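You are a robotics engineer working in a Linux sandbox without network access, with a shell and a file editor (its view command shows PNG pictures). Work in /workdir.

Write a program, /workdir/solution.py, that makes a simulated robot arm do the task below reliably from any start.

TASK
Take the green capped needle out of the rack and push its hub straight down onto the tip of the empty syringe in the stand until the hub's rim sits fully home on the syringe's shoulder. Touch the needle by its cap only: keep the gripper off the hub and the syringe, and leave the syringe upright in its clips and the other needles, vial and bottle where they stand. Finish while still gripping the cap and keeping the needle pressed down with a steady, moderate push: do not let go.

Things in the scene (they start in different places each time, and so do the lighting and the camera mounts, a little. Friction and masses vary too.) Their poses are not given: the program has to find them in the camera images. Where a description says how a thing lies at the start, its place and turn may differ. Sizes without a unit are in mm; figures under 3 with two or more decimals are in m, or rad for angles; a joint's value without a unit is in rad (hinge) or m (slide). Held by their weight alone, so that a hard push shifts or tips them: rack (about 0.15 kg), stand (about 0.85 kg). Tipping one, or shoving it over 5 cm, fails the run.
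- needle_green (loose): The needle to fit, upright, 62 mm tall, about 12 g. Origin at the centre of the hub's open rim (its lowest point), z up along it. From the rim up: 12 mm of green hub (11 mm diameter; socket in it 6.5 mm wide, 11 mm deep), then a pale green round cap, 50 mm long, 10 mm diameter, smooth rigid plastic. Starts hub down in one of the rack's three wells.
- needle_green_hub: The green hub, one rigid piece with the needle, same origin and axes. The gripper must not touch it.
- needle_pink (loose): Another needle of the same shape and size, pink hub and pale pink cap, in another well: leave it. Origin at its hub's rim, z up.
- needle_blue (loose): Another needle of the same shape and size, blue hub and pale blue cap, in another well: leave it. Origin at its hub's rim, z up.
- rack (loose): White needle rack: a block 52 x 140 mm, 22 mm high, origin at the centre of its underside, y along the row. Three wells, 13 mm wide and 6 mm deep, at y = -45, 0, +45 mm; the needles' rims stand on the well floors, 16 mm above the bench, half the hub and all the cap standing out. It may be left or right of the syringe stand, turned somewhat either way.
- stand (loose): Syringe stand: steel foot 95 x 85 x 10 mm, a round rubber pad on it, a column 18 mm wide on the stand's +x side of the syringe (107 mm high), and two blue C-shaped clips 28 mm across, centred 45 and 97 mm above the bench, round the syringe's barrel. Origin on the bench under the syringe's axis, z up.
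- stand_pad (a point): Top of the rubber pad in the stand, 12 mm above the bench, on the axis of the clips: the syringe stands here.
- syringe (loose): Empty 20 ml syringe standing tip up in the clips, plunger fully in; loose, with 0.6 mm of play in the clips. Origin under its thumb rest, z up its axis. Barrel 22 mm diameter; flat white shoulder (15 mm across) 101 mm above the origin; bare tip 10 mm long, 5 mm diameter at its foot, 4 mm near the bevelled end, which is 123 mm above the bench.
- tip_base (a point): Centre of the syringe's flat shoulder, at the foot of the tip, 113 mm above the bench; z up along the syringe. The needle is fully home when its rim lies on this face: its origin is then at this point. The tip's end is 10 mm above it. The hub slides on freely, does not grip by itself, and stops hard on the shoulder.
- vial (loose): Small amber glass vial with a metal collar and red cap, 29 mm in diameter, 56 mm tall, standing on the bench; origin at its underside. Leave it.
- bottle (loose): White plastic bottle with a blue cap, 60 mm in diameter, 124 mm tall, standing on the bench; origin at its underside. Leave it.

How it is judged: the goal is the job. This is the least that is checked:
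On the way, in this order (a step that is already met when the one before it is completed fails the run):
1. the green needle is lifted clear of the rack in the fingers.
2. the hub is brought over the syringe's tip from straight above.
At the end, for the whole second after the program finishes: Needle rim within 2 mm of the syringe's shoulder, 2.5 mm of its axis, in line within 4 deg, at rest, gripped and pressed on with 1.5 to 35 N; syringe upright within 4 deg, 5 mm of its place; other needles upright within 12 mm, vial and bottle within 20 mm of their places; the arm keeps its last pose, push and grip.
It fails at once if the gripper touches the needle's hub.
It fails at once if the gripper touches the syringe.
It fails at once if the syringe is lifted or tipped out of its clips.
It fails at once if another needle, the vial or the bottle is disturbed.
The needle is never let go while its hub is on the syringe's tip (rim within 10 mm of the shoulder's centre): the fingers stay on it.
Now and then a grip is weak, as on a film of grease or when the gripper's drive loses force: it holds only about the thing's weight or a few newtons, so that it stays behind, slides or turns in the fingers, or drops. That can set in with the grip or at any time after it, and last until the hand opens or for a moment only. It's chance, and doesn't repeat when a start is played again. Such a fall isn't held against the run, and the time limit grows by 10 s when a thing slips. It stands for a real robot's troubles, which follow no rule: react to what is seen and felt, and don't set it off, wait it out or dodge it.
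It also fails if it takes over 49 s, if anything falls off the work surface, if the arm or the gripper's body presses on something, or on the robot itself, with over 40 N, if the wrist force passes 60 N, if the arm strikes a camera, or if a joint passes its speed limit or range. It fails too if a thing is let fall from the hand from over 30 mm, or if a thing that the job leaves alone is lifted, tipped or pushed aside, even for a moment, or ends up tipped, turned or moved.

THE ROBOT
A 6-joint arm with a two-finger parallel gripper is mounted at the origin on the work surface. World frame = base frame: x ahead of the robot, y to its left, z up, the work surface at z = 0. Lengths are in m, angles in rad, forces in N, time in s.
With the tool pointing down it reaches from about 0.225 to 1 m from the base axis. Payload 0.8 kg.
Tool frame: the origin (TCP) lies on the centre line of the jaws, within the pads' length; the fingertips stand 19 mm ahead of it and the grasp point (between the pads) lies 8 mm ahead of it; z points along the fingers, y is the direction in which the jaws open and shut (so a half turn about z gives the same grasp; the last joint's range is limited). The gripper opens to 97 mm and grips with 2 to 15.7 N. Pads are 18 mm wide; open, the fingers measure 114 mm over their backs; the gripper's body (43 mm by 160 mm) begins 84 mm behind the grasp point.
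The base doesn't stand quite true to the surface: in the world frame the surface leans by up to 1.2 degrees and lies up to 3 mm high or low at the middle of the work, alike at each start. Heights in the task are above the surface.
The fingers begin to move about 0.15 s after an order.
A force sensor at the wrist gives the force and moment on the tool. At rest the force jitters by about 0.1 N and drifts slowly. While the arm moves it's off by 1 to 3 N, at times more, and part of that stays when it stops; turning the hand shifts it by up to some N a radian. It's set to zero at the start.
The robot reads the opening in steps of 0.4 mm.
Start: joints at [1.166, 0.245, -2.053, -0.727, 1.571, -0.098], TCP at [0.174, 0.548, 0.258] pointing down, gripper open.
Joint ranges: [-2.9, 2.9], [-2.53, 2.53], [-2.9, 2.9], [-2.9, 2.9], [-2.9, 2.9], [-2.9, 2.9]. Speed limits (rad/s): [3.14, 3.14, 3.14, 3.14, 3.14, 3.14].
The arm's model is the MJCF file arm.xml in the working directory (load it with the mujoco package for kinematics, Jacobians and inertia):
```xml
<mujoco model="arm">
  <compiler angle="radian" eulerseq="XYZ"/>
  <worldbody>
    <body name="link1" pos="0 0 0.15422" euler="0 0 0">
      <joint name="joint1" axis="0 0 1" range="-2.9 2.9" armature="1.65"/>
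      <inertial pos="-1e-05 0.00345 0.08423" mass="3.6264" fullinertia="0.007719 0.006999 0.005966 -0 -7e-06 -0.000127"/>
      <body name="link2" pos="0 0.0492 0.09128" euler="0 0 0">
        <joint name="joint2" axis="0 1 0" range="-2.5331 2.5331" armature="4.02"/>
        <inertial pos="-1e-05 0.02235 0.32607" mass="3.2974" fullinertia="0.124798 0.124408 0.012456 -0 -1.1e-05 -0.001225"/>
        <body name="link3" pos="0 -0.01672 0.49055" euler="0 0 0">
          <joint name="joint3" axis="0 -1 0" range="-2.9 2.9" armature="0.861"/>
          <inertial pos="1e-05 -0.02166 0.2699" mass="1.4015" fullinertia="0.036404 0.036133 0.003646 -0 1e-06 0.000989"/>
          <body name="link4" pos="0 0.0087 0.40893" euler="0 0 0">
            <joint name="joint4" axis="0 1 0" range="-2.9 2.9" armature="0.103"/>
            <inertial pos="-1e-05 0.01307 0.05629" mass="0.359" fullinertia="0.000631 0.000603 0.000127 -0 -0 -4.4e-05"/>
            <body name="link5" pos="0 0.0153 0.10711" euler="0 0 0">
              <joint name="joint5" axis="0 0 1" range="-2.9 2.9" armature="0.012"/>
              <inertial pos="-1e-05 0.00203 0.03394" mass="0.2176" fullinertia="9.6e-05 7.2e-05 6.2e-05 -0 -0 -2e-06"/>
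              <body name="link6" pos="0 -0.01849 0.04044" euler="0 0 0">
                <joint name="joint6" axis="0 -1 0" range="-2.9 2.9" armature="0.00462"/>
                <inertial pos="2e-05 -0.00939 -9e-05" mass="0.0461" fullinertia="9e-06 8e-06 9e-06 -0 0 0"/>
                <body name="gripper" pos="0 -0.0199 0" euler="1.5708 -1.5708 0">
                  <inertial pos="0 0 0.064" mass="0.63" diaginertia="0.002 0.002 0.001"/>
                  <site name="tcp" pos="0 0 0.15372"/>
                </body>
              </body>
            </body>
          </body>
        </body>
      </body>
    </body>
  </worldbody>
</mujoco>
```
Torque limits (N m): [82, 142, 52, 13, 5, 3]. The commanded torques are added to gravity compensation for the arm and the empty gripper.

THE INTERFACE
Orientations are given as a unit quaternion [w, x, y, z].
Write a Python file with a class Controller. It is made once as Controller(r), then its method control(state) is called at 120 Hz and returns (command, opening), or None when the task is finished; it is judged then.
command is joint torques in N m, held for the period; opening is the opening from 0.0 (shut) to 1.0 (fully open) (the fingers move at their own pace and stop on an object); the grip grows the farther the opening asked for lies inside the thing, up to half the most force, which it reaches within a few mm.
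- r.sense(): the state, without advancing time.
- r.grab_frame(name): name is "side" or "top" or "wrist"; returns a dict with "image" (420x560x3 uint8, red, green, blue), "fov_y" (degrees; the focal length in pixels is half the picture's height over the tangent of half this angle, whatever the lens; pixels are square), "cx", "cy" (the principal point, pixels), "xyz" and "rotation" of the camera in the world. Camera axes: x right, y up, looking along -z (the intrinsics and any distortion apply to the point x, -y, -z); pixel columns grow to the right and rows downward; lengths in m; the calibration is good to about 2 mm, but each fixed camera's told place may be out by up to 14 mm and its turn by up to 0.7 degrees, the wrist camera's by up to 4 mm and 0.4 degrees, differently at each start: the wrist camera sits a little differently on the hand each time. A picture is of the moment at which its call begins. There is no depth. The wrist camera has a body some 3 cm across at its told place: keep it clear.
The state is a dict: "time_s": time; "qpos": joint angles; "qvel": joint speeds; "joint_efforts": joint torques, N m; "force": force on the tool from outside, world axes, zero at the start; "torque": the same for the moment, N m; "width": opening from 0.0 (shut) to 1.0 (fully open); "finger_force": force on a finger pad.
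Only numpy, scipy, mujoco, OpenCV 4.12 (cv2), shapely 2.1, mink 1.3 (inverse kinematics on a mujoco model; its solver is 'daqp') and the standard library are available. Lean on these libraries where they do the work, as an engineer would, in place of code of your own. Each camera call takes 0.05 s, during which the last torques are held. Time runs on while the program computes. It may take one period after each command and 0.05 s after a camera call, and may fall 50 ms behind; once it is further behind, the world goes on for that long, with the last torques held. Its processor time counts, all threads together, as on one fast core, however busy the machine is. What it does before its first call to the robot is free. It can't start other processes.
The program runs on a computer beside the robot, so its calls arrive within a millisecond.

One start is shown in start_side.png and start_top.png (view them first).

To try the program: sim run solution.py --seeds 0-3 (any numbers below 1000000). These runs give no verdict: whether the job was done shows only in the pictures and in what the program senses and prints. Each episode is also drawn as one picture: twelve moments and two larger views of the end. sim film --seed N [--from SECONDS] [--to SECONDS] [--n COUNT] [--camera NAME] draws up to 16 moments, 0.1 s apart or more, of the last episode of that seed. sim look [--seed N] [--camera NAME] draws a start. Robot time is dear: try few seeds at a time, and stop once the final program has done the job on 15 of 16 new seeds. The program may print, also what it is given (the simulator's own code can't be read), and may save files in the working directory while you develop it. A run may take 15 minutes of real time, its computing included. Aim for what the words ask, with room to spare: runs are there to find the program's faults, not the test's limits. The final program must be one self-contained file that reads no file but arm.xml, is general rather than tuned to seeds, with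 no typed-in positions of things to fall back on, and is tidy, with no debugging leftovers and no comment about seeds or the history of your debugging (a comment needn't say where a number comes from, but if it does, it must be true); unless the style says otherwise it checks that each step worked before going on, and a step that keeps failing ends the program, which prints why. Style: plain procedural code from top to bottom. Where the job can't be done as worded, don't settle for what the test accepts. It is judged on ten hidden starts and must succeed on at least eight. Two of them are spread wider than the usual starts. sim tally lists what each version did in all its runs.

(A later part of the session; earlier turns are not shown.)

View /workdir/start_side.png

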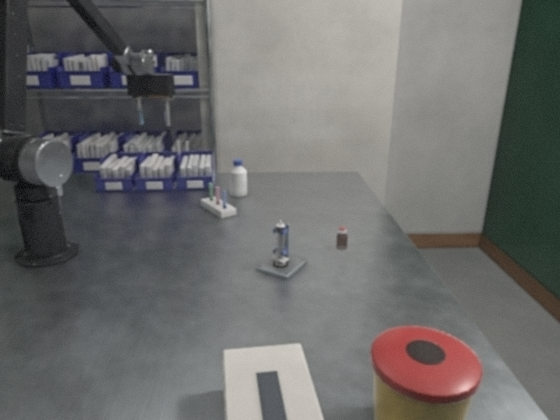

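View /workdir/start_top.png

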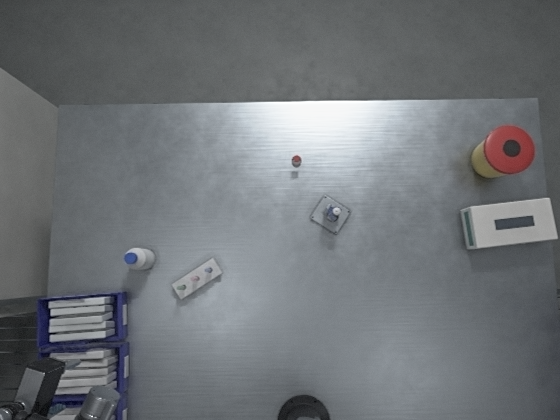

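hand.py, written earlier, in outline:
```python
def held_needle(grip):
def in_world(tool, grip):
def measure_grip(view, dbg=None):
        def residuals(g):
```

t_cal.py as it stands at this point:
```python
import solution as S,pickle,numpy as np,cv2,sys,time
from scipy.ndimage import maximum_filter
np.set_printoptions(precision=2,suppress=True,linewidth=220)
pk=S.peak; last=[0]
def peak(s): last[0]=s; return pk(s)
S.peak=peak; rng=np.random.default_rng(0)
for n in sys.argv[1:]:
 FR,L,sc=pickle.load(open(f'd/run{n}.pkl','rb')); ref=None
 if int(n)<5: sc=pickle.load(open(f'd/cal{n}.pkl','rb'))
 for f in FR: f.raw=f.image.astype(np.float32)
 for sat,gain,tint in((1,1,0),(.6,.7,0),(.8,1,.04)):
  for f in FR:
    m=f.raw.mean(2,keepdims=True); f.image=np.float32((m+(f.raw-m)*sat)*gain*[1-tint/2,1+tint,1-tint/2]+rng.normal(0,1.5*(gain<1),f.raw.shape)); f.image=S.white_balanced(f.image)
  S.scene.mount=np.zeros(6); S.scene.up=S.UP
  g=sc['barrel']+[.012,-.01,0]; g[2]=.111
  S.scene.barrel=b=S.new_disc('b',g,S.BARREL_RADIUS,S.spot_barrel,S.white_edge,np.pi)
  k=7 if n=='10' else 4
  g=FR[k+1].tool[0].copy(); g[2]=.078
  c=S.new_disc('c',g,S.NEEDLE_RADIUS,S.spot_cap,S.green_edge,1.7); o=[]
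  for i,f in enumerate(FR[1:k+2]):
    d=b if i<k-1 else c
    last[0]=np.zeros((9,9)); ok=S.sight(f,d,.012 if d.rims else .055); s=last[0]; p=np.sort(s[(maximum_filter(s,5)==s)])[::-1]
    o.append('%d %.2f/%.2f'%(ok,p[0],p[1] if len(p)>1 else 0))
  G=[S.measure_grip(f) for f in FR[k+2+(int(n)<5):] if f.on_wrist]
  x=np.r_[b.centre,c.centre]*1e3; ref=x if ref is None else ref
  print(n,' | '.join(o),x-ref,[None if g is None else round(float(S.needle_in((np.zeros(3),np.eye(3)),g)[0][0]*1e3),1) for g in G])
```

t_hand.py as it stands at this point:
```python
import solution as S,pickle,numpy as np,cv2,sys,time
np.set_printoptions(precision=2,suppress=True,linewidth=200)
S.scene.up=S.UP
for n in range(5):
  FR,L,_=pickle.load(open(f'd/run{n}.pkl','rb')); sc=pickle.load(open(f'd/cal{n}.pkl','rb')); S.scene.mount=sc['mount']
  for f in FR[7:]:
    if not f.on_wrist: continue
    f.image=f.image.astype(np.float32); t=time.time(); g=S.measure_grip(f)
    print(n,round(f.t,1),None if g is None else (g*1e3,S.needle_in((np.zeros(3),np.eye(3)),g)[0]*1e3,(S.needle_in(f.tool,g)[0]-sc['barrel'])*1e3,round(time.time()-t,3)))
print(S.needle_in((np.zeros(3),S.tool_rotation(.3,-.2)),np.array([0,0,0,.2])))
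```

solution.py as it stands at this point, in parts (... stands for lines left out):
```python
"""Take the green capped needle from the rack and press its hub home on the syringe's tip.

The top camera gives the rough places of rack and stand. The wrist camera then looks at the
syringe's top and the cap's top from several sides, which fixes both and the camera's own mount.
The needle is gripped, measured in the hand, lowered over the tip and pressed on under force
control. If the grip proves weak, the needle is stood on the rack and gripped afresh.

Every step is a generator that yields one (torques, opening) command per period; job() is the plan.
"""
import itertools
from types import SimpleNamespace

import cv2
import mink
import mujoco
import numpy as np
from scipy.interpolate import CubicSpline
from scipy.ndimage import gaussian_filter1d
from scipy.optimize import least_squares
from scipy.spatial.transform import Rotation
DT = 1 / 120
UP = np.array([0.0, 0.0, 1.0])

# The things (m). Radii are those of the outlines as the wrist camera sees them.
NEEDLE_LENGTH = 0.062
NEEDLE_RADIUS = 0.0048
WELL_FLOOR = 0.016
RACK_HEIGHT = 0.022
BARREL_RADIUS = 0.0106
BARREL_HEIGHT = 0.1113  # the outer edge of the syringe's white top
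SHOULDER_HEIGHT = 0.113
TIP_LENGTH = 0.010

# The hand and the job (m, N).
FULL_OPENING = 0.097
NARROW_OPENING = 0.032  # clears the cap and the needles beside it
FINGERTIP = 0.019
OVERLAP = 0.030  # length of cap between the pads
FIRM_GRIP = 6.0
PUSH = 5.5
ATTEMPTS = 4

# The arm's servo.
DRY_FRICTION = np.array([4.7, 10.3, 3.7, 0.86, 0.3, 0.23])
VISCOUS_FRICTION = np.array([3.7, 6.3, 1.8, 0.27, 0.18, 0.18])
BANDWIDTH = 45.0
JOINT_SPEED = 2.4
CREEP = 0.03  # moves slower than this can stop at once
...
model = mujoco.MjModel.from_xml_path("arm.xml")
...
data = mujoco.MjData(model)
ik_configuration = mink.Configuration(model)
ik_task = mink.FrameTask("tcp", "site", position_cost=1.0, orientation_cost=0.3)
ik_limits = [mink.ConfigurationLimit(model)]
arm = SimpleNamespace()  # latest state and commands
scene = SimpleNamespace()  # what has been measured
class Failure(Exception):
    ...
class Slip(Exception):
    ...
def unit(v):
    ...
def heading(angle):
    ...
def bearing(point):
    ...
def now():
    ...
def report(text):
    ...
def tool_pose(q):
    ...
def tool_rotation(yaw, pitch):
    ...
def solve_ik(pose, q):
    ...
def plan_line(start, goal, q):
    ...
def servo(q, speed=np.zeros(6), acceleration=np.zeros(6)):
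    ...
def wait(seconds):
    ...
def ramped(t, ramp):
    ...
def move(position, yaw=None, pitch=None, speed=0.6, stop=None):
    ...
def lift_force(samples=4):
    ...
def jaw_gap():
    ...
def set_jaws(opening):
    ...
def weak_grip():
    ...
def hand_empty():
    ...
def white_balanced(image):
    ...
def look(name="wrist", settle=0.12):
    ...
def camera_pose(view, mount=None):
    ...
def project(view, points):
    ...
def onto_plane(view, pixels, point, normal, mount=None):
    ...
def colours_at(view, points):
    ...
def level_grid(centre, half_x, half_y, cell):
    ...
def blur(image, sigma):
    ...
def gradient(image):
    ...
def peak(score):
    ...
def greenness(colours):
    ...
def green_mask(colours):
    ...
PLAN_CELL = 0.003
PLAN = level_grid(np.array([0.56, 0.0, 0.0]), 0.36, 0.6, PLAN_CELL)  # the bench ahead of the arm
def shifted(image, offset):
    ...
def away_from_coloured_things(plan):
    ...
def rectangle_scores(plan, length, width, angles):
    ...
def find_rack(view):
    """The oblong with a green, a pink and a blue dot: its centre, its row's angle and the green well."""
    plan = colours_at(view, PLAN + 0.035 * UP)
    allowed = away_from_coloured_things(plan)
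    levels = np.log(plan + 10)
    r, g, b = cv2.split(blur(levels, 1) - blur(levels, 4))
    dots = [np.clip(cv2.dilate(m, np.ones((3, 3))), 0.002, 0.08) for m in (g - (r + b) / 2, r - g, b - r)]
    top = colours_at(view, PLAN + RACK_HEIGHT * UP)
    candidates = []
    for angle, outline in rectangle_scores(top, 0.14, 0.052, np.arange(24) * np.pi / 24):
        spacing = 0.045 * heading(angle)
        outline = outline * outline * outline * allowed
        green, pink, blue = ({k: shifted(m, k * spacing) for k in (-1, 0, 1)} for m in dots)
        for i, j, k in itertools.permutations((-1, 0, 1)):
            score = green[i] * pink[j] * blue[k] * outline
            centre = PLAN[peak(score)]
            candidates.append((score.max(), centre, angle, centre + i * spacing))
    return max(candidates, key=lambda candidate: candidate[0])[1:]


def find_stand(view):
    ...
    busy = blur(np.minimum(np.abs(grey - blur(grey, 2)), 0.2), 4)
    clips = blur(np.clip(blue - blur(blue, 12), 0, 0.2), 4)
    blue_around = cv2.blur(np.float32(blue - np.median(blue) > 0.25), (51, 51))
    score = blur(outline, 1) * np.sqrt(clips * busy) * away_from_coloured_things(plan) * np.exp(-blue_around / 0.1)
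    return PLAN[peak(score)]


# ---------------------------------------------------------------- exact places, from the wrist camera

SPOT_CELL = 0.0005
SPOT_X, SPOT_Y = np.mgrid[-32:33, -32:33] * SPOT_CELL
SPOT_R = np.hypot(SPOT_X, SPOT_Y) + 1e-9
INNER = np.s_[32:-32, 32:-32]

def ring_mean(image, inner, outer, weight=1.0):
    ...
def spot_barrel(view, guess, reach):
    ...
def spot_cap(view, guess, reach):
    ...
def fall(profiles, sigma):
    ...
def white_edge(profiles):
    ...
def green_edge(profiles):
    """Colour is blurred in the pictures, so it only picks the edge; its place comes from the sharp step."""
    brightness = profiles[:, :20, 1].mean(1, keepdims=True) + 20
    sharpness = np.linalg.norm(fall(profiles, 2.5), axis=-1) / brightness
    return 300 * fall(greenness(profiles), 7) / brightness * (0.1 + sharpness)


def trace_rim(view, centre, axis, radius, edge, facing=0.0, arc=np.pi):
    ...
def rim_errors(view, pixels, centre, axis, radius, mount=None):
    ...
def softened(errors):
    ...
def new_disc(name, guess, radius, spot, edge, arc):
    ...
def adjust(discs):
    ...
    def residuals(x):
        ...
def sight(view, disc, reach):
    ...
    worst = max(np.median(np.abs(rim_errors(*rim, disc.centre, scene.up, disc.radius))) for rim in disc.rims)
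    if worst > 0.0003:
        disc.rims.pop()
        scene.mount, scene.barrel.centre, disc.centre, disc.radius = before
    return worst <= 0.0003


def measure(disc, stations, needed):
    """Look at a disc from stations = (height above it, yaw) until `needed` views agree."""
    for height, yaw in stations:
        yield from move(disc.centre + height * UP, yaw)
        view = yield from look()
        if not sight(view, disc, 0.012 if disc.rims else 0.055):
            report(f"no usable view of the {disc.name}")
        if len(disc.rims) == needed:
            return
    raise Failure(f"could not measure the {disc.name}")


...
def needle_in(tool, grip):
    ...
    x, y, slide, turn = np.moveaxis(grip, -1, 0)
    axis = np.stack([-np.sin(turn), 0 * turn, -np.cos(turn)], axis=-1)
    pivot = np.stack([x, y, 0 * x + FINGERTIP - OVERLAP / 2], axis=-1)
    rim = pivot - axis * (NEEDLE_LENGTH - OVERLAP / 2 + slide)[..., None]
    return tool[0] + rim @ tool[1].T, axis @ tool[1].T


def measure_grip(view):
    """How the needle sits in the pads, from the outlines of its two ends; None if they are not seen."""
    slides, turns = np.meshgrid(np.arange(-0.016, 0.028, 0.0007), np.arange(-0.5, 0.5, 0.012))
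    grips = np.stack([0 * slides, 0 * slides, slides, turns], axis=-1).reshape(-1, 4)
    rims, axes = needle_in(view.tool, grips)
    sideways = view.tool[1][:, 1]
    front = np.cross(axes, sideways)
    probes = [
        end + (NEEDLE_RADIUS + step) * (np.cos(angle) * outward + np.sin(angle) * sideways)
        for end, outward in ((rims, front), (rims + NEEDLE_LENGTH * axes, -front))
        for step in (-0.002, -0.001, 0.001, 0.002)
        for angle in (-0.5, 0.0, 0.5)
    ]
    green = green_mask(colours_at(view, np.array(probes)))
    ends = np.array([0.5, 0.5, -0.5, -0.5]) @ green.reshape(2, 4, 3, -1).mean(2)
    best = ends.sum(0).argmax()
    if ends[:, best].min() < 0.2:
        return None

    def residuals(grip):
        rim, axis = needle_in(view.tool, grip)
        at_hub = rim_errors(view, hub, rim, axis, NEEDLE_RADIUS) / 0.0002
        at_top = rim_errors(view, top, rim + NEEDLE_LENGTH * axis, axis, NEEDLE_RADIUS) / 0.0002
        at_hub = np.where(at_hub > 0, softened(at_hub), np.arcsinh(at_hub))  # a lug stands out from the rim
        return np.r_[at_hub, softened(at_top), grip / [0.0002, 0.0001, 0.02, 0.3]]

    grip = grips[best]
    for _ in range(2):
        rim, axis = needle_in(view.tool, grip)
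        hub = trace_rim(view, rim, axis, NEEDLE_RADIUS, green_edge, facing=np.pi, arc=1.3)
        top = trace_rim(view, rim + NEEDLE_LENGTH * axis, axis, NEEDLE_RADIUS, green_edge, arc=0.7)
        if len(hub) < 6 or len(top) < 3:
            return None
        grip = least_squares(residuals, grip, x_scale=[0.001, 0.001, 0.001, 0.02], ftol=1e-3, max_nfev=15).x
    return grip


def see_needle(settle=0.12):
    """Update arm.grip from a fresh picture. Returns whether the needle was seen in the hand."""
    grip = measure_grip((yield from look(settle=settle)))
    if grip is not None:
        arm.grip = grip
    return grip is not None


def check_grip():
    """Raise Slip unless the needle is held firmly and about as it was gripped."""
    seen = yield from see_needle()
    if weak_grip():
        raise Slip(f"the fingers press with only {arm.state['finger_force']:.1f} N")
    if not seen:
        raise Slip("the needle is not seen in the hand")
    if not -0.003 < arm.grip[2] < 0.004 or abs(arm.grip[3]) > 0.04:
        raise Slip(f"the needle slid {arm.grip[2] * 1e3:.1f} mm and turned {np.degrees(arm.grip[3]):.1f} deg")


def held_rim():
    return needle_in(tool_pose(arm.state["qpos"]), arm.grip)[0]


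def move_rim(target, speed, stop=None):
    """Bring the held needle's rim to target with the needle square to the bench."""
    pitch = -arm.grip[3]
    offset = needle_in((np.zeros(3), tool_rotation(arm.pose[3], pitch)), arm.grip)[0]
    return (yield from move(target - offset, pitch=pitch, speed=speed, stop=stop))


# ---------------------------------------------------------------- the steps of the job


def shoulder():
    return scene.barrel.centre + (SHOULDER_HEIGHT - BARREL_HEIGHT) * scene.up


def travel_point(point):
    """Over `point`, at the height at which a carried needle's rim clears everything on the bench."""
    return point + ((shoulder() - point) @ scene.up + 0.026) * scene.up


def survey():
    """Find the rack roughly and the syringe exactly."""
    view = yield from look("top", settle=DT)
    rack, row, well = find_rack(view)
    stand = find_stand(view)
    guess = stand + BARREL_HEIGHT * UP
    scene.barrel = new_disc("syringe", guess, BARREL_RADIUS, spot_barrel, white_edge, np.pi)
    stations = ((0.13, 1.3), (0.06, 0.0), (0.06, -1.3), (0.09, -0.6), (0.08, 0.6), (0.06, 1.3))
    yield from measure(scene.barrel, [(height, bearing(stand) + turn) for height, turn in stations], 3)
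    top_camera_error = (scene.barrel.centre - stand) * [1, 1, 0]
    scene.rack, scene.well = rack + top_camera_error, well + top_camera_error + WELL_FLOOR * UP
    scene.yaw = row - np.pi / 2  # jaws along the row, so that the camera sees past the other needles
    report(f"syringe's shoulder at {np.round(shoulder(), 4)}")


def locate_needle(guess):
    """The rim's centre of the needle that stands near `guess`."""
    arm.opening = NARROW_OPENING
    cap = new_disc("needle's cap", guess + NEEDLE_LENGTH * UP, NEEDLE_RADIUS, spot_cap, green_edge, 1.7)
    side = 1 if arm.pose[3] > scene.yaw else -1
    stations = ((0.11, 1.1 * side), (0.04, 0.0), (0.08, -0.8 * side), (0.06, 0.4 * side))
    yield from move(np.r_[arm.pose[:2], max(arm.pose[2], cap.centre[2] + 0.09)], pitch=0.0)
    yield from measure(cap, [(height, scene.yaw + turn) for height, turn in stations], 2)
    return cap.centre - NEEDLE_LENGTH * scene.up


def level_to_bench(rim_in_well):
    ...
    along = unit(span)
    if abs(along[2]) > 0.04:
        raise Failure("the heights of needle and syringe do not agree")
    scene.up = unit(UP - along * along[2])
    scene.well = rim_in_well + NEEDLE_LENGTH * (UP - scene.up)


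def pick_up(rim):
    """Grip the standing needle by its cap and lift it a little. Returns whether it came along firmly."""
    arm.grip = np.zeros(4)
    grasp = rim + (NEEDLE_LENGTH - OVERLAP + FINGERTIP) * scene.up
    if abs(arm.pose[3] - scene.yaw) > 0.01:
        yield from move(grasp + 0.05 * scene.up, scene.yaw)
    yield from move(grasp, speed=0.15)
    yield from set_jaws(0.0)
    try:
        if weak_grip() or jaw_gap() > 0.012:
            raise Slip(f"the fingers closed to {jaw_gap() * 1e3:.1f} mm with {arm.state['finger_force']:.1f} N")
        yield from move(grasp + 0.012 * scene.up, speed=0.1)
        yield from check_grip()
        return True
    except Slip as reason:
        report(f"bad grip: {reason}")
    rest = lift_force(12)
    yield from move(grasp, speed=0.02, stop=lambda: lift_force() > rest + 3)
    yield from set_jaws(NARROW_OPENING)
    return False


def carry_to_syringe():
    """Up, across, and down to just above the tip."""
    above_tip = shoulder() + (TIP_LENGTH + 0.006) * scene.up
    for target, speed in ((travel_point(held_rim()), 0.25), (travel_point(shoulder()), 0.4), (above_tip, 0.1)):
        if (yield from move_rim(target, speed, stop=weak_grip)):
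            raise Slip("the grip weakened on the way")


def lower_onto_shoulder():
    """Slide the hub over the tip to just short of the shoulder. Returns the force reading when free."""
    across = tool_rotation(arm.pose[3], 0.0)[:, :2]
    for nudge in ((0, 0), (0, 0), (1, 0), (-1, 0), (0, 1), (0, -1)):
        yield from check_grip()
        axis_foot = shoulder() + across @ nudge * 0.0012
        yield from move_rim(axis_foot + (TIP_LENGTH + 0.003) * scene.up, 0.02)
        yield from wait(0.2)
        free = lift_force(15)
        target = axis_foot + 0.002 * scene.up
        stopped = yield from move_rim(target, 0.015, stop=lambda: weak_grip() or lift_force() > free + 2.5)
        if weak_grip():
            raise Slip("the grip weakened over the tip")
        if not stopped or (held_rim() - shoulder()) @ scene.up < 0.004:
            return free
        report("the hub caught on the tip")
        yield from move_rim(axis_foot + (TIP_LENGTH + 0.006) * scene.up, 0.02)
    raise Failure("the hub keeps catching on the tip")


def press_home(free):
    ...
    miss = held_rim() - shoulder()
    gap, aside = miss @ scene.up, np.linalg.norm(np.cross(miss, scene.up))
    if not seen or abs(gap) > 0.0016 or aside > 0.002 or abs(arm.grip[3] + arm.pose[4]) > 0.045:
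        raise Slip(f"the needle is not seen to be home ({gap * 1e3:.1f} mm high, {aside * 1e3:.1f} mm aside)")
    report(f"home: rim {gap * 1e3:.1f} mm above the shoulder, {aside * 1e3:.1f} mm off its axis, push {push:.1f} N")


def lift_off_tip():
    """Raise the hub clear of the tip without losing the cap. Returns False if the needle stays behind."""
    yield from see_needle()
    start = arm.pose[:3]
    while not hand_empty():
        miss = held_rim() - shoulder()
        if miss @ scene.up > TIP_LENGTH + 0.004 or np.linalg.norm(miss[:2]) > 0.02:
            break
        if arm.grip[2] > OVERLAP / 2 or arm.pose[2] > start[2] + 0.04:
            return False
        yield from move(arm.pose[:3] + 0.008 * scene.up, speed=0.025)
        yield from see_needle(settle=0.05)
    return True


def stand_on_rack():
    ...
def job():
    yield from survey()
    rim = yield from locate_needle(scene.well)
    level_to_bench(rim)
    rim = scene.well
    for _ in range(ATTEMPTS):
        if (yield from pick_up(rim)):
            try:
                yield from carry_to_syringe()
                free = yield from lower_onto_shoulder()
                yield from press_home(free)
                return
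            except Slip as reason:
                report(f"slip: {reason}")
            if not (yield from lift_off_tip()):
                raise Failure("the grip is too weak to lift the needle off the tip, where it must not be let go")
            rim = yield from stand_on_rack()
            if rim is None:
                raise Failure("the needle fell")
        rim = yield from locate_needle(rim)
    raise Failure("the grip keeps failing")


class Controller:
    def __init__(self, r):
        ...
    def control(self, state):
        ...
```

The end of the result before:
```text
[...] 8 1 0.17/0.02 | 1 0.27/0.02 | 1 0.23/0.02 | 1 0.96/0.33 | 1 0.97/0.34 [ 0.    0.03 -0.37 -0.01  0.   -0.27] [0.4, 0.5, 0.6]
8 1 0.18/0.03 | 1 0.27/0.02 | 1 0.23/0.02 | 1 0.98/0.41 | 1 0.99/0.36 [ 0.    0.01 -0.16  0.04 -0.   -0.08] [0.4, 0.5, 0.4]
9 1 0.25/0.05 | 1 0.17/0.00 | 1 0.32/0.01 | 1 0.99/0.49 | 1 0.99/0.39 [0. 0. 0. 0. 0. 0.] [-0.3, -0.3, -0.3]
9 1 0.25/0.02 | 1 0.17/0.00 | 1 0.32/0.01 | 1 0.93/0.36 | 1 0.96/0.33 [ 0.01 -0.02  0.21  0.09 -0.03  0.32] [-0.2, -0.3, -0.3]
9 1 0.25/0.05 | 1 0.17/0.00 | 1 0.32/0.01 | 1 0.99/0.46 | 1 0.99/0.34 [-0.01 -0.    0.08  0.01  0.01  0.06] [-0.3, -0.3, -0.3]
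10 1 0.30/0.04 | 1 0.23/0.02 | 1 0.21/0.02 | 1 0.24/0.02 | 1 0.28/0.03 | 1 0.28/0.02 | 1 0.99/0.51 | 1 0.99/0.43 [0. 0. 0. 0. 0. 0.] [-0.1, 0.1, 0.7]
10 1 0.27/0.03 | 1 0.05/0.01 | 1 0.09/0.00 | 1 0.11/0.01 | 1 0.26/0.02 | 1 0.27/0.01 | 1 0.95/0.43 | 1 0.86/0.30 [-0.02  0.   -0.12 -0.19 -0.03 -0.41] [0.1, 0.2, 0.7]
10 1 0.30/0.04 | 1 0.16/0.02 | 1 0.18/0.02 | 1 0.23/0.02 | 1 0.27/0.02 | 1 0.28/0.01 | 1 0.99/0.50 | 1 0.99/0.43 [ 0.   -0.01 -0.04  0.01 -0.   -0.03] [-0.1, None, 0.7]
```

```bash
cd /workdir; python - <<'E'
s=open('solution.py').read()
a=s.index('def measure_grip'); b=s.index('def see_needle')
s=s[:a]+'''def search_grip(view):
    """The rough grip that best puts green just inside both ends of the needle and none just outside."""
    slides, turns = np.meshgrid(np.arange(-0.016, 0.028, 0.001), np.arange(-0.5, 0.5, 0.015))
    grips = np.stack([0 * slides, 0 * slides, slides, turns], axis=-1).reshape(-1, 4)
    rims, axes = needle_in(view.tool, grips)
    sideways = view.tool[1][:, 1]
    front = np.cross(axes, sideways)
    score = 0
    for end, outward in ((rims, front), (rims + NEEDLE_LENGTH * axes, -front)):
        probes = [
            end + (NEEDLE_RADIUS + step) * (np.cos(angle) * outward + np.sin(angle) * sideways)
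            for step in (-0.002, -0.001, 0.001, 0.002)
            for angle in (-0.5, -0.17, 0.17, 0.5)
        ]
        colours = colours_at(view, np.array(probes))
        inside, outside = green_mask(colours).reshape(2, 8, -1).mean(1)
        step = np.abs(np.diff(np.log(colours[4:12, :, 1] + 20).reshape(2, 4, -1).mean(1), axis=0)[0])
        score = score + (inside - outside) * (0.3 + np.minimum(step, 0.4))
    return grips[score.argmax()]


def refine_grip(view, grip):
    """Fit a grip to the outlines of the needle's two ends. Returns (share of them that agrees, grip)."""

    def errors(grip):
        rim, axis = needle_in(view.tool, grip)
        at_hub = rim_errors(view, hub, rim, axis, NEEDLE_RADIUS)
        return at_hub / 0.0002, rim_errors(view, top, rim + NEEDLE_LENGTH * axis, axis, NEEDLE_RADIUS) / 0.0002

    def residuals(grip):
        at_hub, at_top = errors(grip)
        at_hub = np.where(at_hub > 0, softened(at_hub), np.arcsinh(at_hub))  # a lug stands out from the rim
        return np.r_[at_hub, softened(at_top), grip / [0.0002, 0.0001, 0.02, 0.3]]

    for _ in range(2):
        rim, axis = needle_in(view.tool, grip)
        hub = trace_rim(view, rim, axis, NEEDLE_RADIUS, green_edge, facing=np.pi, arc=1.3)
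        top = trace_rim(view, rim + NEEDLE_LENGTH * axis, axis, NEEDLE_RADIUS, green_edge, arc=0.7)
        if len(hub) < 5 or len(top) < 3:
            return 0.0, grip
        grip = least_squares(residuals, grip, x_scale=[0.001, 0.001, 0.001, 0.02], ftol=1e-3, max_nfev=15).x
    at_hub, at_top = errors(grip)
    return min(np.sum(np.abs(at_hub) < 2) / 18, np.sum(np.abs(at_top) < 2) / 9), grip


def measure_grip(view, expected):
    """How the needle sits in the pads, or None if it is not seen there."""
    support, grip = refine_grip(view, expected)
    if support < 0.55:
        support, grip = max((support, grip), refine_grip(view, search_grip(view)), key=lambda fit: fit[0])
    return grip if support > 0.25 else None


'''+s[b:]
s=s.replace("grip = measure_grip((yield from look(settle=settle)))","view = yield from look(settle=settle)\n    grip = measure_grip(view, arm.grip)")
s=s.replace("return 300 * fall(greenness","return 500 * fall(greenness")
open('solution.py','w').write(s)
t=open('t_cal.py').read()
t=t.replace("G=[S.measure_grip(f) for","G=[(S.refine_grip(f,np.zeros(4)),S.refine_grip(f,S.search_grip(f))) for")
a=t.index("  print(n,' | '")
t=t[:a]+"  print(n,np.abs(x-ref).max().round(1),' | '.join(' '.join('%.2f:%5.1f'%(s,S.needle_in((np.zeros(3),np.eye(3)),g)[0][0]*1e3) for s,g in p) for p in G))\n"
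open('t_cal.py','w').write(t)
E
OPENBLAS_NUM_THREADS=1 python t_cal.py 0 1 2 3 4 5 6 7 8 9 10
```

```text
0 0.0 0.72: -1.2 0.72: -1.2 | 0.50: -0.8 0.50: -0.7 | 0.72: -1.0 0.67: -1.0 | 0.67: -0.9 0.67: -0.9 | 0.67: -0.8 0.61: -0.8 | 0.00:  0.0 0.61: -0.7 | 0.00: -0.8 0.61: -0.4
0 0.4 0.44: -1.4 0.50: -1.4 | 0.28: -0.8 0.22: -6.3 | 0.67: -0.9 0.67: -1.0 | 0.56: -0.9 0.61: -0.9 | 0.44: -1.1 0.44: -1.0 | 0.11: -1.3 0.56: -0.7 | 0.33:  0.2 0.61: -0.5
0 0.0 0.72: -1.2 0.72: -1.2 | 0.50: -0.8 0.44: -0.8 | 0.72: -1.0 0.67: -1.0 | 0.67: -0.9 0.67: -0.9 | 0.67: -0.8 0.67: -0.8 | 0.00:  0.0 0.61: -0.6 | 0.00: -0.8 0.61: -0.4
1 0.0 0.61:  0.4 0.61:  0.5 | 0.67:  0.2 0.61:  0.2 | 0.61:  0.3 0.61:  0.3 | 0.67:  0.2 0.67:  0.2 | 0.67: -0.3 0.67: -0.3
1 0.6 0.44:  0.2 0.44:  0.4 | 0.56:  0.2 0.50:  0.2 | 0.39:  0.2 0.44:  0.3 | 0.50:  0.0 0.56:  0.0 | 0.50: -0.4 0.56: -0.3
1 0.0 0.61:  0.4 0.61:  0.5 | 0.61:  0.2 0.61:  0.2 | 0.61:  0.3 0.61:  0.3 | 0.67:  0.2 0.67:  0.2 | 0.67: -0.3 0.67: -0.3
2 0.0 0.67:  0.7 0.67:  0.6 | 0.72:  0.3 0.72:  0.3 | 0.72:  0.4 0.72:  0.4 | 0.72:  0.2 0.72:  0.3 | 0.72: -0.3 0.72: -0.3
2 0.4 0.67:  0.6 0.56: -1.4 | 0.61:  0.2 0.67:  0.2 | 0.72:  0.3 0.72:  0.3 | 0.61:  0.2 0.33: -1.2 | 0.56: -0.5 0.56: -0.5
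2 0.1 0.61:  0.6 0.61:  0.6 | 0.72:  0.3 0.72:  0.3 | 0.72:  0.4 0.72:  0.4 | 0.67:  0.2 0.67:  0.2 | 0.67: -0.3 0.72: -0.3
3 0.0 0.72: -0.1 0.67: -0.1 | 0.72: -0.3 0.72: -0.3 | 0.72: -0.2 0.72: -0.2 | 0.61: -0.2 0.61: -0.2 | 0.72: -0.6 0.72: -0.6
3 0.5 0.56: -0.1 0.22: -4.9 | 0.61: -0.4 0.67: -0.2 | 0.67: -0.4 0.67: -0.4 | 0.61: -0.2 0.67: -0.1 | 0.61: -0.7 0.61: -0.8
3 0.0 0.72: -0.1 0.72: -0.0 | 0.72: -0.3 0.72: -0.3 | 0.72: -0.2 0.72: -0.2 | 0.61: -0.2 0.61: -0.2 | 0.72: -0.6 0.72: -0.6
4 0.0 0.00:  0.0 0.50: -0.6 | 0.00:  0.0 0.67: -0.4 | 0.00:  0.0 0.67: -0.3 | 0.00:  0.0 0.67: -0.7 | 0.00:  0.0 0.72: -1.4
4 0.1 0.00:  0.0 0.33: -0.3 | 0.22:  0.1 0.61: -0.0 | 0.00:  0.0 0.56: -0.7 | 0.06: -1.2 0.39: -1.4 | 0.00:  1.2 0.50: -1.4
4 0.1 0.00:  0.0 0.50: -0.7 | 0.00:  0.0 0.72: -0.4 | 0.00:  0.0 0.67: -0.4 | 0.00:  0.0 0.67: -0.7 | 0.00:  0.0 0.72: -1.4
5 0.0 0.72:  0.1 0.72:  0.1 | 0.78:  0.1 0.78:  0.1 | 0.83: -0.1 0.83: -0.0
5 0.1 0.72:  0.1 0.72:  0.1 | 0.67:  0.1 0.67:  0.1 | 0.83: -0.1 0.83: -0.1
5 0.1 0.72:  0.1 0.72:  0.1 | 0.83:  0.1 0.83:  0.1 | 0.83: -0.1 0.83: -0.1
6 0.0 0.72: -0.0 0.72: -0.1 | 0.78:  0.6 0.78:  0.6 | 0.67: -0.6 0.67: -0.6
6 0.3 0.61: -0.1 0.61: -0.1 | 0.22:  0.5 0.56:  0.8 | 0.56: -0.2 0.50: -0.2
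6 0.2 0.72: -0.0 0.72: -0.0 | 0.78:  0.6 0.78:  0.6 | 0.61: -0.6 0.67: -0.6
7 0.0 0.50:  0.5 0.50:  0.4 | 0.72:  0.4 0.72:  0.4 | 0.44:  0.4 0.56:  0.5
7 0.3 0.56:  0.4 0.50:  0.3 | 0.56: -0.1 0.50: -0.1 | 0.44:  0.3 0.44:  0.2
7 0.2 0.56:  0.5 0.50:  0.3 | 0.72:  0.4 0.72:  0.4 | 0.39:  0.5 0.67:  0.8
8 0.0 0.67:  0.4 0.67:  0.4 | 0.78:  0.4 0.78:  0.4 | 0.78:  0.3 0.78:  0.4
8 0.4 0.61:  0.4 0.61:  0.4 | 0.67:  0.5 0.67:  0.5 | 0.78:  0.6 0.78:  0.6
8 0.2 0.67:  0.4 0.72:  0.4 | 0.78:  0.5 0.78:  0.5 | 0.78:  0.4 0.78:  0.4
9 0.0 0.67: -0.3 0.67: -0.3 | 0.61: -0.3 0.61: -0.2 | 0.67: -0.3 0.67: -0.3
9 0.3 0.50: -0.2 0.50: -0.2 | 0.56: -0.3 0.56: -0.3 | 0.50: -0.3 0.50: -0.3
9 0.1 0.67: -0.3 0.61: -0.3 | 0.61: -0.3 0.61: -0.3 | 0.67: -0.3 0.67: -0.3
10 0.0 0.61: -0.1 0.61: -0.1 | 0.56:  0.1 0.44:  0.1 | 0.78:  0.7 0.78:  0.7
10 0.4 0.61:  0.1 0.61:  0.1 | 0.50:  0.3 0.00:  3.9 | 0.67:  0.8 0.00:  3.4
10 0.0 0.61: -0.1 0.61: -0.1 | 0.56:  0.1 0.44:  0.2 | 0.72:  0.7 0.72:  0.7
```

```bash
cd /workdir; python - <<'E'
s=open('solution.py').read()
def rep(a,b):
    global s
    assert a in s,a
    s=s.replace(a,b)
rep('''# ---------------------------------------------------------------- exact places''','''def find_lid(view, channel, height, radius):
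    """The lone disc of strong red (channel 0) or blue (channel 2) at the given height."""
    levels = np.log(colours_at(view, PLAN + height * UP) + 20)
    colour = np.clip(levels[..., channel] - levels[..., 2 - channel] - 0.15, 0, 0.3)
    cells = radius / PLAN_CELL
    return PLAN[peak(blur(colour, 0.6 * cells) - 3 * blur(colour, 3 * cells))]


# ---------------------------------------------------------------- exact places''')
rep('''    rack, row, well = find_rack(view)
    stand = find_stand(view)
''','''    rack, row, well = find_rack(view)
    stand = find_stand(view)
    bottle, vial = find_lid(view, 2, 0.124, 0.015), find_lid(view, 0, 0.056, 0.01)
''')
rep('''    scene.rack, scene.well = rack + top_camera_error, well + top_camera_error + WELL_FLOOR * UP
''','''    wells = [rack + k * WELL_SPACING * heading(row) for k in (-1, 0, 1)]
    posts = [(stand, 0.038, 0.107), (stand, 0.012, 0.123), (bottle, 0.04, 0.124), (vial, 0.022, 0.056)]
    posts += [(other, 0.008, 0.078) for other in wells if np.linalg.norm(other - well) > 0.01]
    scene.posts = [(foot + top_camera_error, radius, height) for foot, radius, height in posts]
    scene.well = well + top_camera_error + WELL_FLOOR * UP
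''')
rep("spacing = 0.045 *","spacing = WELL_SPACING *")
rep("RACK_HEIGHT = 0.022\n","WELL_SPACING = 0.045\nRACK_HEIGHT = 0.022\n")
rep("FINGERTIP = 0.019\n","FINGERTIP = 0.019\nPAD_HALF_WIDTH = 0.009\n")
rep("ATTEMPTS = 4\n","SAFE_HEIGHT = 0.2  # the hand may turn freely up here, with or without the needle\nATTEMPTS = 4\n")
rep('''def travel_point(''','''def height_above_bench(points):
    return (points - shoulder()) @ scene.up + SHOULDER_HEIGHT


def travel_point(''')
rep("return point + ((shoulder() - point) @ scene.up + 0.026) * scene.up","return point + (0.139 - height_above_bench(point)) * scene.up")
a=s.index('def check_grip'); b=s.index('def held_rim')
s=s[:a]+'''def check_grip(seen):
    """Raise Slip unless the needle is held firmly and about as it was gripped."""
    if weak_grip():
        raise Slip(f"the fingers press with only {arm.state['finger_force']:.1f} N")
    if not seen:
        raise Slip("the needle is not seen in the hand")
    if not -0.003 < arm.grip[2] < 0.004 or abs(arm.grip[3]) > 0.04:
        raise Slip(f"the needle slid {arm.grip[2] * 1e3:.1f} mm and turned {np.degrees(arm.grip[3]):.1f} deg")


'''+s[b:]
rep("        yield from check_grip()\n        axis_foot","        check_grip((yield from see_needle()))\n        axis_foot")
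a=s.index('def pick_up'); b=s.index('def carry_to')
s=s[:a]+'''def pick_up(rim):
    """Grip the standing needle by its cap and lift it a little. If it does not come along, let go again."""
    arm.grip = np.zeros(4)
    grasp = rim + (NEEDLE_LENGTH - OVERLAP + FINGERTIP) * scene.up
    if abs(arm.pose[3] - scene.yaw) > 0.01:
        yield from move(grasp + 0.05 * scene.up, scene.yaw)
    yield from move(grasp, speed=0.15)
    yield from set_jaws(0.0)
    if not weak_grip():
        yield from move(grasp + 0.012 * scene.up, speed=0.1)
        if (yield from see_needle()) and arm.grip[2] < 0.004 and not weak_grip():
            return True
    report(f"bad grip: {arm.state['finger_force']:.1f} N on the pads, slid {arm.grip[2] * 1e3:.1f} mm")
    free = lift_force(12)
    yield from move(grasp, speed=0.02, stop=lambda: lift_force() > free + 3)
    yield from set_jaws(NARROW_OPENING)
    return False


'''+s[b:]
a=s.index('def lift_off_tip'); b=s.index('class Controller')
s=s[:a]+'''# ---------------------------------------------------------------- after a slip


def lift_off_tip():
    """Raise the hub clear of the tip, if it is there, without letting the cap slide out of the pads."""
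    yield from see_needle()
    for _ in range(6):
        miss = held_rim() - shoulder()
        if hand_empty() or miss @ scene.up > TIP_LENGTH + 0.004 or np.linalg.norm(miss[:2]) > 0.02:
            return
        if arm.grip[2] > OVERLAP / 2:
            break
        yield from move(arm.pose[:3] + 0.008 * scene.up, speed=0.025)
        yield from see_needle(settle=0.05)
    raise Failure("the grip is too weak to lift the needle off the tip, where it must not be let go")


def spare_spot():
    """A flat place on the rack's top, beside the green needle's well."""
    return scene.well + 0.016 * heading(scene.yaw) + (RACK_HEIGHT - WELL_FLOOR) * scene.up


def carry_to_rack():
    """Gently take the loosely held needle to just above the spare spot, watching how it sits."""
    far = np.linalg.norm((held_rim() - spare_spot())[:2]) > 0.025
    route = [travel_point(held_rim()), travel_point(spare_spot())] if far else []
    for target in route + [spare_spot() + 0.02 * scene.up]:
        if hand_empty() or (yield from move_rim(target, 0.2, stop=hand_empty)):
            return
        yield from see_needle(settle=0.05)


def set_down():
    """Lower the held needle until it stands on the spare spot, and let go."""
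    yield from move_rim(spare_spot() + 0.007 * scene.up, 0.1)
    yield from wait(0.15)
    free = lift_force(12)
    yield from move_rim(spare_spot() - 0.003 * scene.up, 0.012, stop=lambda: lift_force(3) > free + 1.5)
    yield from set_jaws(NARROW_OPENING)


def green_ends(view):
    """Pixels of the two ends of the needle-sized green patch, the more strongly coloured first; or None."""
    image = blur(view.image, 1)
    mask = np.uint8(green_mask(image) > 0.6)
    count, labels, stats, centres = cv2.connectedComponentsWithStats(mask)
    pixels_per_m = view.focal / view.position[2]
    sizes = stats[:, cv2.CC_STAT_AREA] / pixels_per_m**2
    sizes[(sizes > 1.6e-3) | (np.arange(count) == 0)] = 0
    label = sizes.argmax()
    if sizes[label] < 1e-4:
        return None
    rows, columns = np.nonzero(labels == label)
    offsets = np.c_[columns, rows] - centres[label]
    direction = np.linalg.svd(offsets, full_matrices=False)[2][0]
    along = offsets @ direction
    low, high = np.percentile(along, [1, 99])
    colour = greenness(image[rows, columns]) / (image[rows, columns, 1] + 20)
    if colour[along < low + 0.2 * (high - low)].mean() < colour[along > high - 0.2 * (high - low)].mean():
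        low, high = high, low
    return centres[label] + np.outer([low, high], direction)


def triangulate(views, pixels):
    def errors(point):
        return np.concatenate([project(view, point) - pixel for view, pixel in zip(views, pixels)])

    return least_squares(errors, onto_plane(views[0], pixels[0][None], np.zeros(3), UP)[0], x_scale=0.01).x


def find_loose_needle():
    """Search the bench for the needle wherever it came to rest. Returns its (hub end, cap end)."""
    arm.opening = NARROW_OPENING
    fall_point = np.r_[arm.pose[:2], 0.28]
    yield from move(fall_point, pitch=0.0)
    for offset in ((0, 0), (0, 0.2), (-0.15, 0), (0, -0.2), (0.15, 0)):
        yield from move(fall_point + np.r_[offset, 0], bearing(fall_point))
        view = yield from look()
        ends = green_ends(view)
        for _ in range(3):
            if ends is None:
                break
            over = np.r_[onto_plane(view, ends, 0.02 * UP, UP).mean(0)[:2], 0.215]
            views, pixels = [], []
            for side in (-0.045, 0.045):
                yield from move(over + side * heading(arm.pose[3] + np.pi / 2) - 0.02 * heading(arm.pose[3]))
                view = yield from look()
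                ends = green_ends(view)
                views.append(view)
                pixels.append(ends)
            if pixels[0] is None or pixels[1] is None:
                continue
            if np.diff(pixels[0], axis=0)[0] @ np.diff(pixels[1], axis=0)[0] < 0:
                pixels[1] = pixels[1][::-1]
            hub, top = (triangulate(views, pair) for pair in zip(*pixels))
            if abs(np.linalg.norm(top - hub) - NEEDLE_LENGTH) < 0.025 and height_above_bench((hub + top) / 2) > -0.004:
                return hub, top
    raise Failure("the fallen needle is not to be found")


def clearance(q):
    """Least distance from hand and wrist, taken as spheres, to the bench and the things standing on it."""
    position, rotation = tool_pose(q)
    fingers = [(0, y, z, 0.012) for y in (-0.018, 0.018) for z in (0.01, -0.01, -0.03, -0.05, -0.07)]
    body = [(0, y, -0.1, 0.033) for y in (-0.06, -0.02, 0.02, 0.06)]
    camera = [(0.068, 0.0185, -0.133, 0.025)]
    hand = np.array(fingers + body + camera)
    wrist = [data.body(name).xpos for name in ("link6", "link5", "link4")]
    centres = np.vstack([position + hand[:, :3] @ rotation.T, wrist])
    radii = np.r_[hand[:, 3], 0.04, 0.04, 0.06]
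    heights = height_above_bench(centres)
    gaps = [(heights - radii)[len(fingers):].min()]
    for foot, radius, height in scene.posts:
        aside = np.linalg.norm((centres - foot)[:, :2], axis=1) - radius
        gaps.append((np.hypot(np.maximum(aside, 0), np.maximum(heights - height, 0)) - radii).min())
    return min(gaps)


def plan_slanted_grasp(rim, axis):
    """A grasp on the lying needle from which a quarter turn stands it on the rack: (pose, grip)."""
    plans = []
    for slant, side in itertools.product(np.radians([30, 45, 15, 60]), (1, -1)):
        yaw = bearing(rim) + (bearing(-side * axis) - bearing(rim) + np.pi) % (2 * np.pi) - np.pi
        rotation = tool_rotation(yaw, side * slant)
        low_corner = rotation @ [-side * PAD_HALF_WIDTH, 0, FINGERTIP]
        grasp = np.r_[rim + 0.042 * axis - 0.0045 * scene.up - low_corner, yaw, side * slant]
        held, along = (rim - grasp[:3]) @ rotation, axis @ rotation
        to_pivot = (FINGERTIP - OVERLAP / 2 - held[2]) / along[2]
        turn = np.arctan2(-along[0], -along[2])
        grip = np.array([held[0] + to_pivot * along[0], 0, to_pivot - NEEDLE_LENGTH + OVERLAP / 2, turn])
        release = np.r_[spare_spot() - tool_rotation(scene.yaw, -turn) @ held, scene.yaw, -turn]
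        above = [np.r_[pose[:2], SAFE_HEIGHT, pose[3:]] for pose in (grasp, release)]
        route, joints = [arm.pose, above[0], grasp, above[1], release], [arm.q]
        for start, goal in zip(route, route[1:]):
            line = plan_line(start, goal, joints[-1])
            if line is None:
                break
            joints.append(line[-1])
        else:
            room = min(clearance(joints[2]), clearance(joints[4]))
            plans.append((room, grasp, grip))
            if room > 0.015:
                break
    if not plans or max(plan[0] for plan in plans) < 0.002:
        raise Failure("the fallen needle lies where the hand cannot take it without touching other things")
    return max(plans, key=lambda plan: plan[0])[1:]


def stand_up(hub, top):
    """Take the lying needle by its cap and stand it on the spare spot. Returns whether that worked."""
    axis, middle = unit(top - hub), (hub + top) / 2
    if abs(axis @ scene.up) < 0.12:
        axis = unit(axis - (axis @ scene.up) * scene.up)
    grasp, arm.grip = plan_slanted_grasp(middle - NEEDLE_LENGTH / 2 * axis, axis)
    arm.opening = 0.024
    yield from move(np.r_[grasp[:2], SAFE_HEIGHT], *grasp[3:])
    yield from move(grasp[:3] + 0.02 * UP, speed=0.3)
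    yield from wait(0.15)
    free = lift_force(12)
    yield from move(grasp[:3] - 0.005 * UP, speed=0.02, stop=lambda: lift_force(3) > free + 3)
    yield from move(arm.pose[:3] + 0.001 * UP, speed=0.01)
    yield from set_jaws(0.0)
    if not weak_grip() and jaw_gap() < 0.012:
        yield from move(np.r_[grasp[:2], SAFE_HEIGHT], speed=0.3)
        yield from move(np.r_[spare_spot()[:2], SAFE_HEIGHT], scene.yaw, -arm.grip[3], speed=0.4, stop=hand_empty)
        if not hand_empty():
            yield from move_rim(spare_spot() + 0.07 * scene.up, 0.3)
            yield from set_down()
            return True
    yield from set_jaws(0.024)
    return False


def recover_needle(guess):
    """The rim's centre of the needle standing ready to be gripped; `guess` is where it should be, if known."""
    for _ in range(ATTEMPTS):
        if guess is not None:
            rim = yield from locate_needle(guess, patient=False)
            if rim is not None:
                return rim
        hub, top = yield from find_loose_needle()
        report(f"needle found from {np.round(hub, 3)} to {np.round(top, 3)}")
        if abs(unit(top - hub) @ scene.up) > 0.8:
            guess = max(hub, top, key=lambda end: end[2]) - NEEDLE_LENGTH * scene.up
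        else:
            guess = spare_spot() if (yield from stand_up(hub, top)) else None
    raise Failure("could not stand the needle up again")


# ---------------------------------------------------------------- the job


def job():
    yield from survey()
    rim = yield from locate_needle(scene.well, patient=True)
    if rim is None:
        raise Failure("could not measure the green needle in the rack")
    level_to_bench(rim)
    rim = scene.well
    for attempt in range(ATTEMPTS):
        if attempt:
            rim = yield from recover_needle(rim)
        if not (yield from pick_up(rim)):
            continue
        try:
            check_grip(seen=True)
            yield from carry_to_syringe()
            free = yield from lower_onto_shoulder()
            yield from press_home(free)
            return
        except Slip as reason:
            report(f"slip: {reason}")
        yield from lift_off_tip()
        yield from carry_to_rack()
        if hand_empty():
            report("the needle fell")
            rim = None
        else:
            yield from set_down()
            rim = spare_spot()
    raise Failure("the grip keeps failing")


'''+s[b:]
rep('''def measure(disc, stations, needed):
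    """Look at a disc from stations = (height above it, yaw) until `needed` views agree."""''','''def measure(disc, stations, needed):
    """Look at a disc from stations = (height above it, yaw). Returns whether `needed` views came to agree."""''')
rep('''            return
    raise Failure(f"could not measure the {disc.name}")''','''            return True
    return False''')
rep('''    yield from measure(scene.barrel, [(height, bearing(stand) + turn) for height, turn in stations], 3)
''','''    if not (yield from measure(scene.barrel, [(height, bearing(stand) + turn) for height, turn in stations], 3)):
        raise Failure("could not measure the syringe")
''')
rep('''def locate_needle(guess):
    """The rim's centre of the needle that stands near `guess`."""''','''def locate_needle(guess):
    """The rim's centre of the needle that stands near `guess`, or None if none stands there."""''')
rep('''    yield from measure(cap, [(height, scene.yaw + turn) for height, turn in stations], 2)
    return cap.centre - NEEDLE_LENGTH * scene.up''','''    found = yield from measure(cap, [(height, scene.yaw + turn) for height, turn in stations], 2)
    return cap.centre - NEEDLE_LENGTH * scene.up if found and abs(cap.centre[2] - cap.prior[2]) < 0.016 else None''')
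rep("(guess, patient=False)","(guess)"); rep("(scene.well, patient=True)","(scene.well)")
rep("""control. If the grip proves weak, the needle is stood on the rack and gripped afresh.""","""control. If the grip proves weak, the needle is stood on the rack and gripped afresh; if it falls,
it is searched for, picked up by the cap and stood on the rack first.""")
rep("steps of the job","main steps")
open('solution.py','w').write(s)
E
cat > t_plan.py <<'E'
import solution as S,numpy as np,pickle,time,cv2
from types import SimpleNamespace as N
np.set_printoptions(precision=2,suppress=True,linewidth=220)
S.scene.up=S.UP; S.scene.mount=np.zeros(6)
out=[]
for n in range(11):
    FR,L,sc=pickle.load(open(f'd/run{n}.pkl','rb')); v=FR[0]; v.image=S.white_balanced(v.image)
    b,vi=S.find_lid(v,2,.124,.015),S.find_lid(v,0,.056,.01); print(b,vi)
S.scene.barrel=N(centre=np.array([.55,-.15,.111])); S.scene.well=np.array([.55,.2,.016])
S.scene.posts=[(np.array([.55,-.15,0]),.038,.107),(np.array([.55,-.15,0]),.012,.123),(np.array([.55,.245,0]),.008,.078),(np.array([.55,.155,0]),.008,.078)]
for yaw in (0,-.9):
 S.scene.yaw=yaw
 for p in ([.55,0,.005],[.4,-.1,.005],[.7,0.1,.005],[.55,-.07,.005]):
  o=[]
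  for a in np.arange(8)*np.pi/4:
    S.arm.pose=np.array([p[0],p[1],.215,0,0]); S.arm.q=S.solve_ik(S.arm.pose,np.array([0,.4,-1.8,-.8,1.57,0])); t=time.time()
    ax=S.heading(a); rim=np.array(p)-.031*ax
    try:
        g,grip=S.plan_slanted_grasp(rim,ax); r,x=S.needle_in((g[:3],S.tool_rotation(*g[3:])),grip); assert np.allclose(r,rim,atol=1e-6) and np.allclose(x,ax)
        o.append('%d(%.2fs)'%(round(np.degrees(g[4])),time.time()-t))
    except S.Failure: o.append('--')
  print(yaw,p,o)
E
OPENBLAS_NUM_THREADS=1 python t_plan.py
```

```text
[0.6 0.4 0. ] [0.8  0.03 0.  ]
[0.55 0.43 0.  ] [ 0.76 -0.    0.  ]
[0.53 0.41 0.  ] [0.74 0.04 0.  ]
[0.52 0.44 0.  ] [0.77 0.05 0.  ]
[0.55 0.41 0.  ] [0.72 0.02 0.  ]
[0.54 0.43 0.  ] [0.75 0.04 0.  ]
[0.59 0.38 0.  ] [0.75 0.04 0.  ]
[0.5  0.43 0.  ] [0.75 0.01 0.  ]
[0.59 0.38 0.  ] [0.74 0.   0.  ]
[0.51 0.4  0.  ] [0.73 0.01 0.  ]
[0.55 0.43 0.  ] [ 0.79 -0.02  0.  ]
0 [0.55, 0, 0.005] ['-45(0.09s)', '30(0.04s)', '30(0.03s)', '30(0.01s)', '30(0.01s)', '15(0.26s)', '30(0.02s)', '15(0.21s)']
0 [0.4, -0.1, 0.005] ['30(0.05s)', '60(0.08s)', '30(0.01s)', '30(0.01s)', '30(0.01s)', '30(0.01s)', '30(0.01s)', '30(0.07s)']
0 [0.7, 0.1, 0.005] ['-45(0.07s)', '30(0.02s)', '30(0.01s)', '30(0.01s)', '30(0.01s)', '30(0.01s)', '30(0.02s)', '30(0.02s)']
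0 [0.55, -0.07, 0.005] ['-45(0.05s)', '30(0.01s)', '30(0.01s)', '30(0.01s)', '--', '--', '--', '--']
-0.9 [0.55, 0, 0.005] ['-45(0.05s)', '-45(0.08s)', '--', '-45(0.14s)', '--', '--', '--', '--']
-0.9 [0.4, -0.1, 0.005] ['--', '-45(0.11s)', '-45(0.10s)', '--', '--', '-45(0.11s)', '-45(0.10s)', '--']
-0.9 [0.7, 0.1, 0.005] ['-45(0.05s)', '-45(0.10s)', '-45(0.10s)', '-45(0.09s)', '--', '-45(0.10s)', '-45(0.10s)', '-45(0.12s)']
-0.9 [0.55, -0.07, 0.005] ['-45(0.07s)', '-45(0.13s)', '-45(0.10s)', '-45(0.09s)', '--', '--', '--', '--']
```

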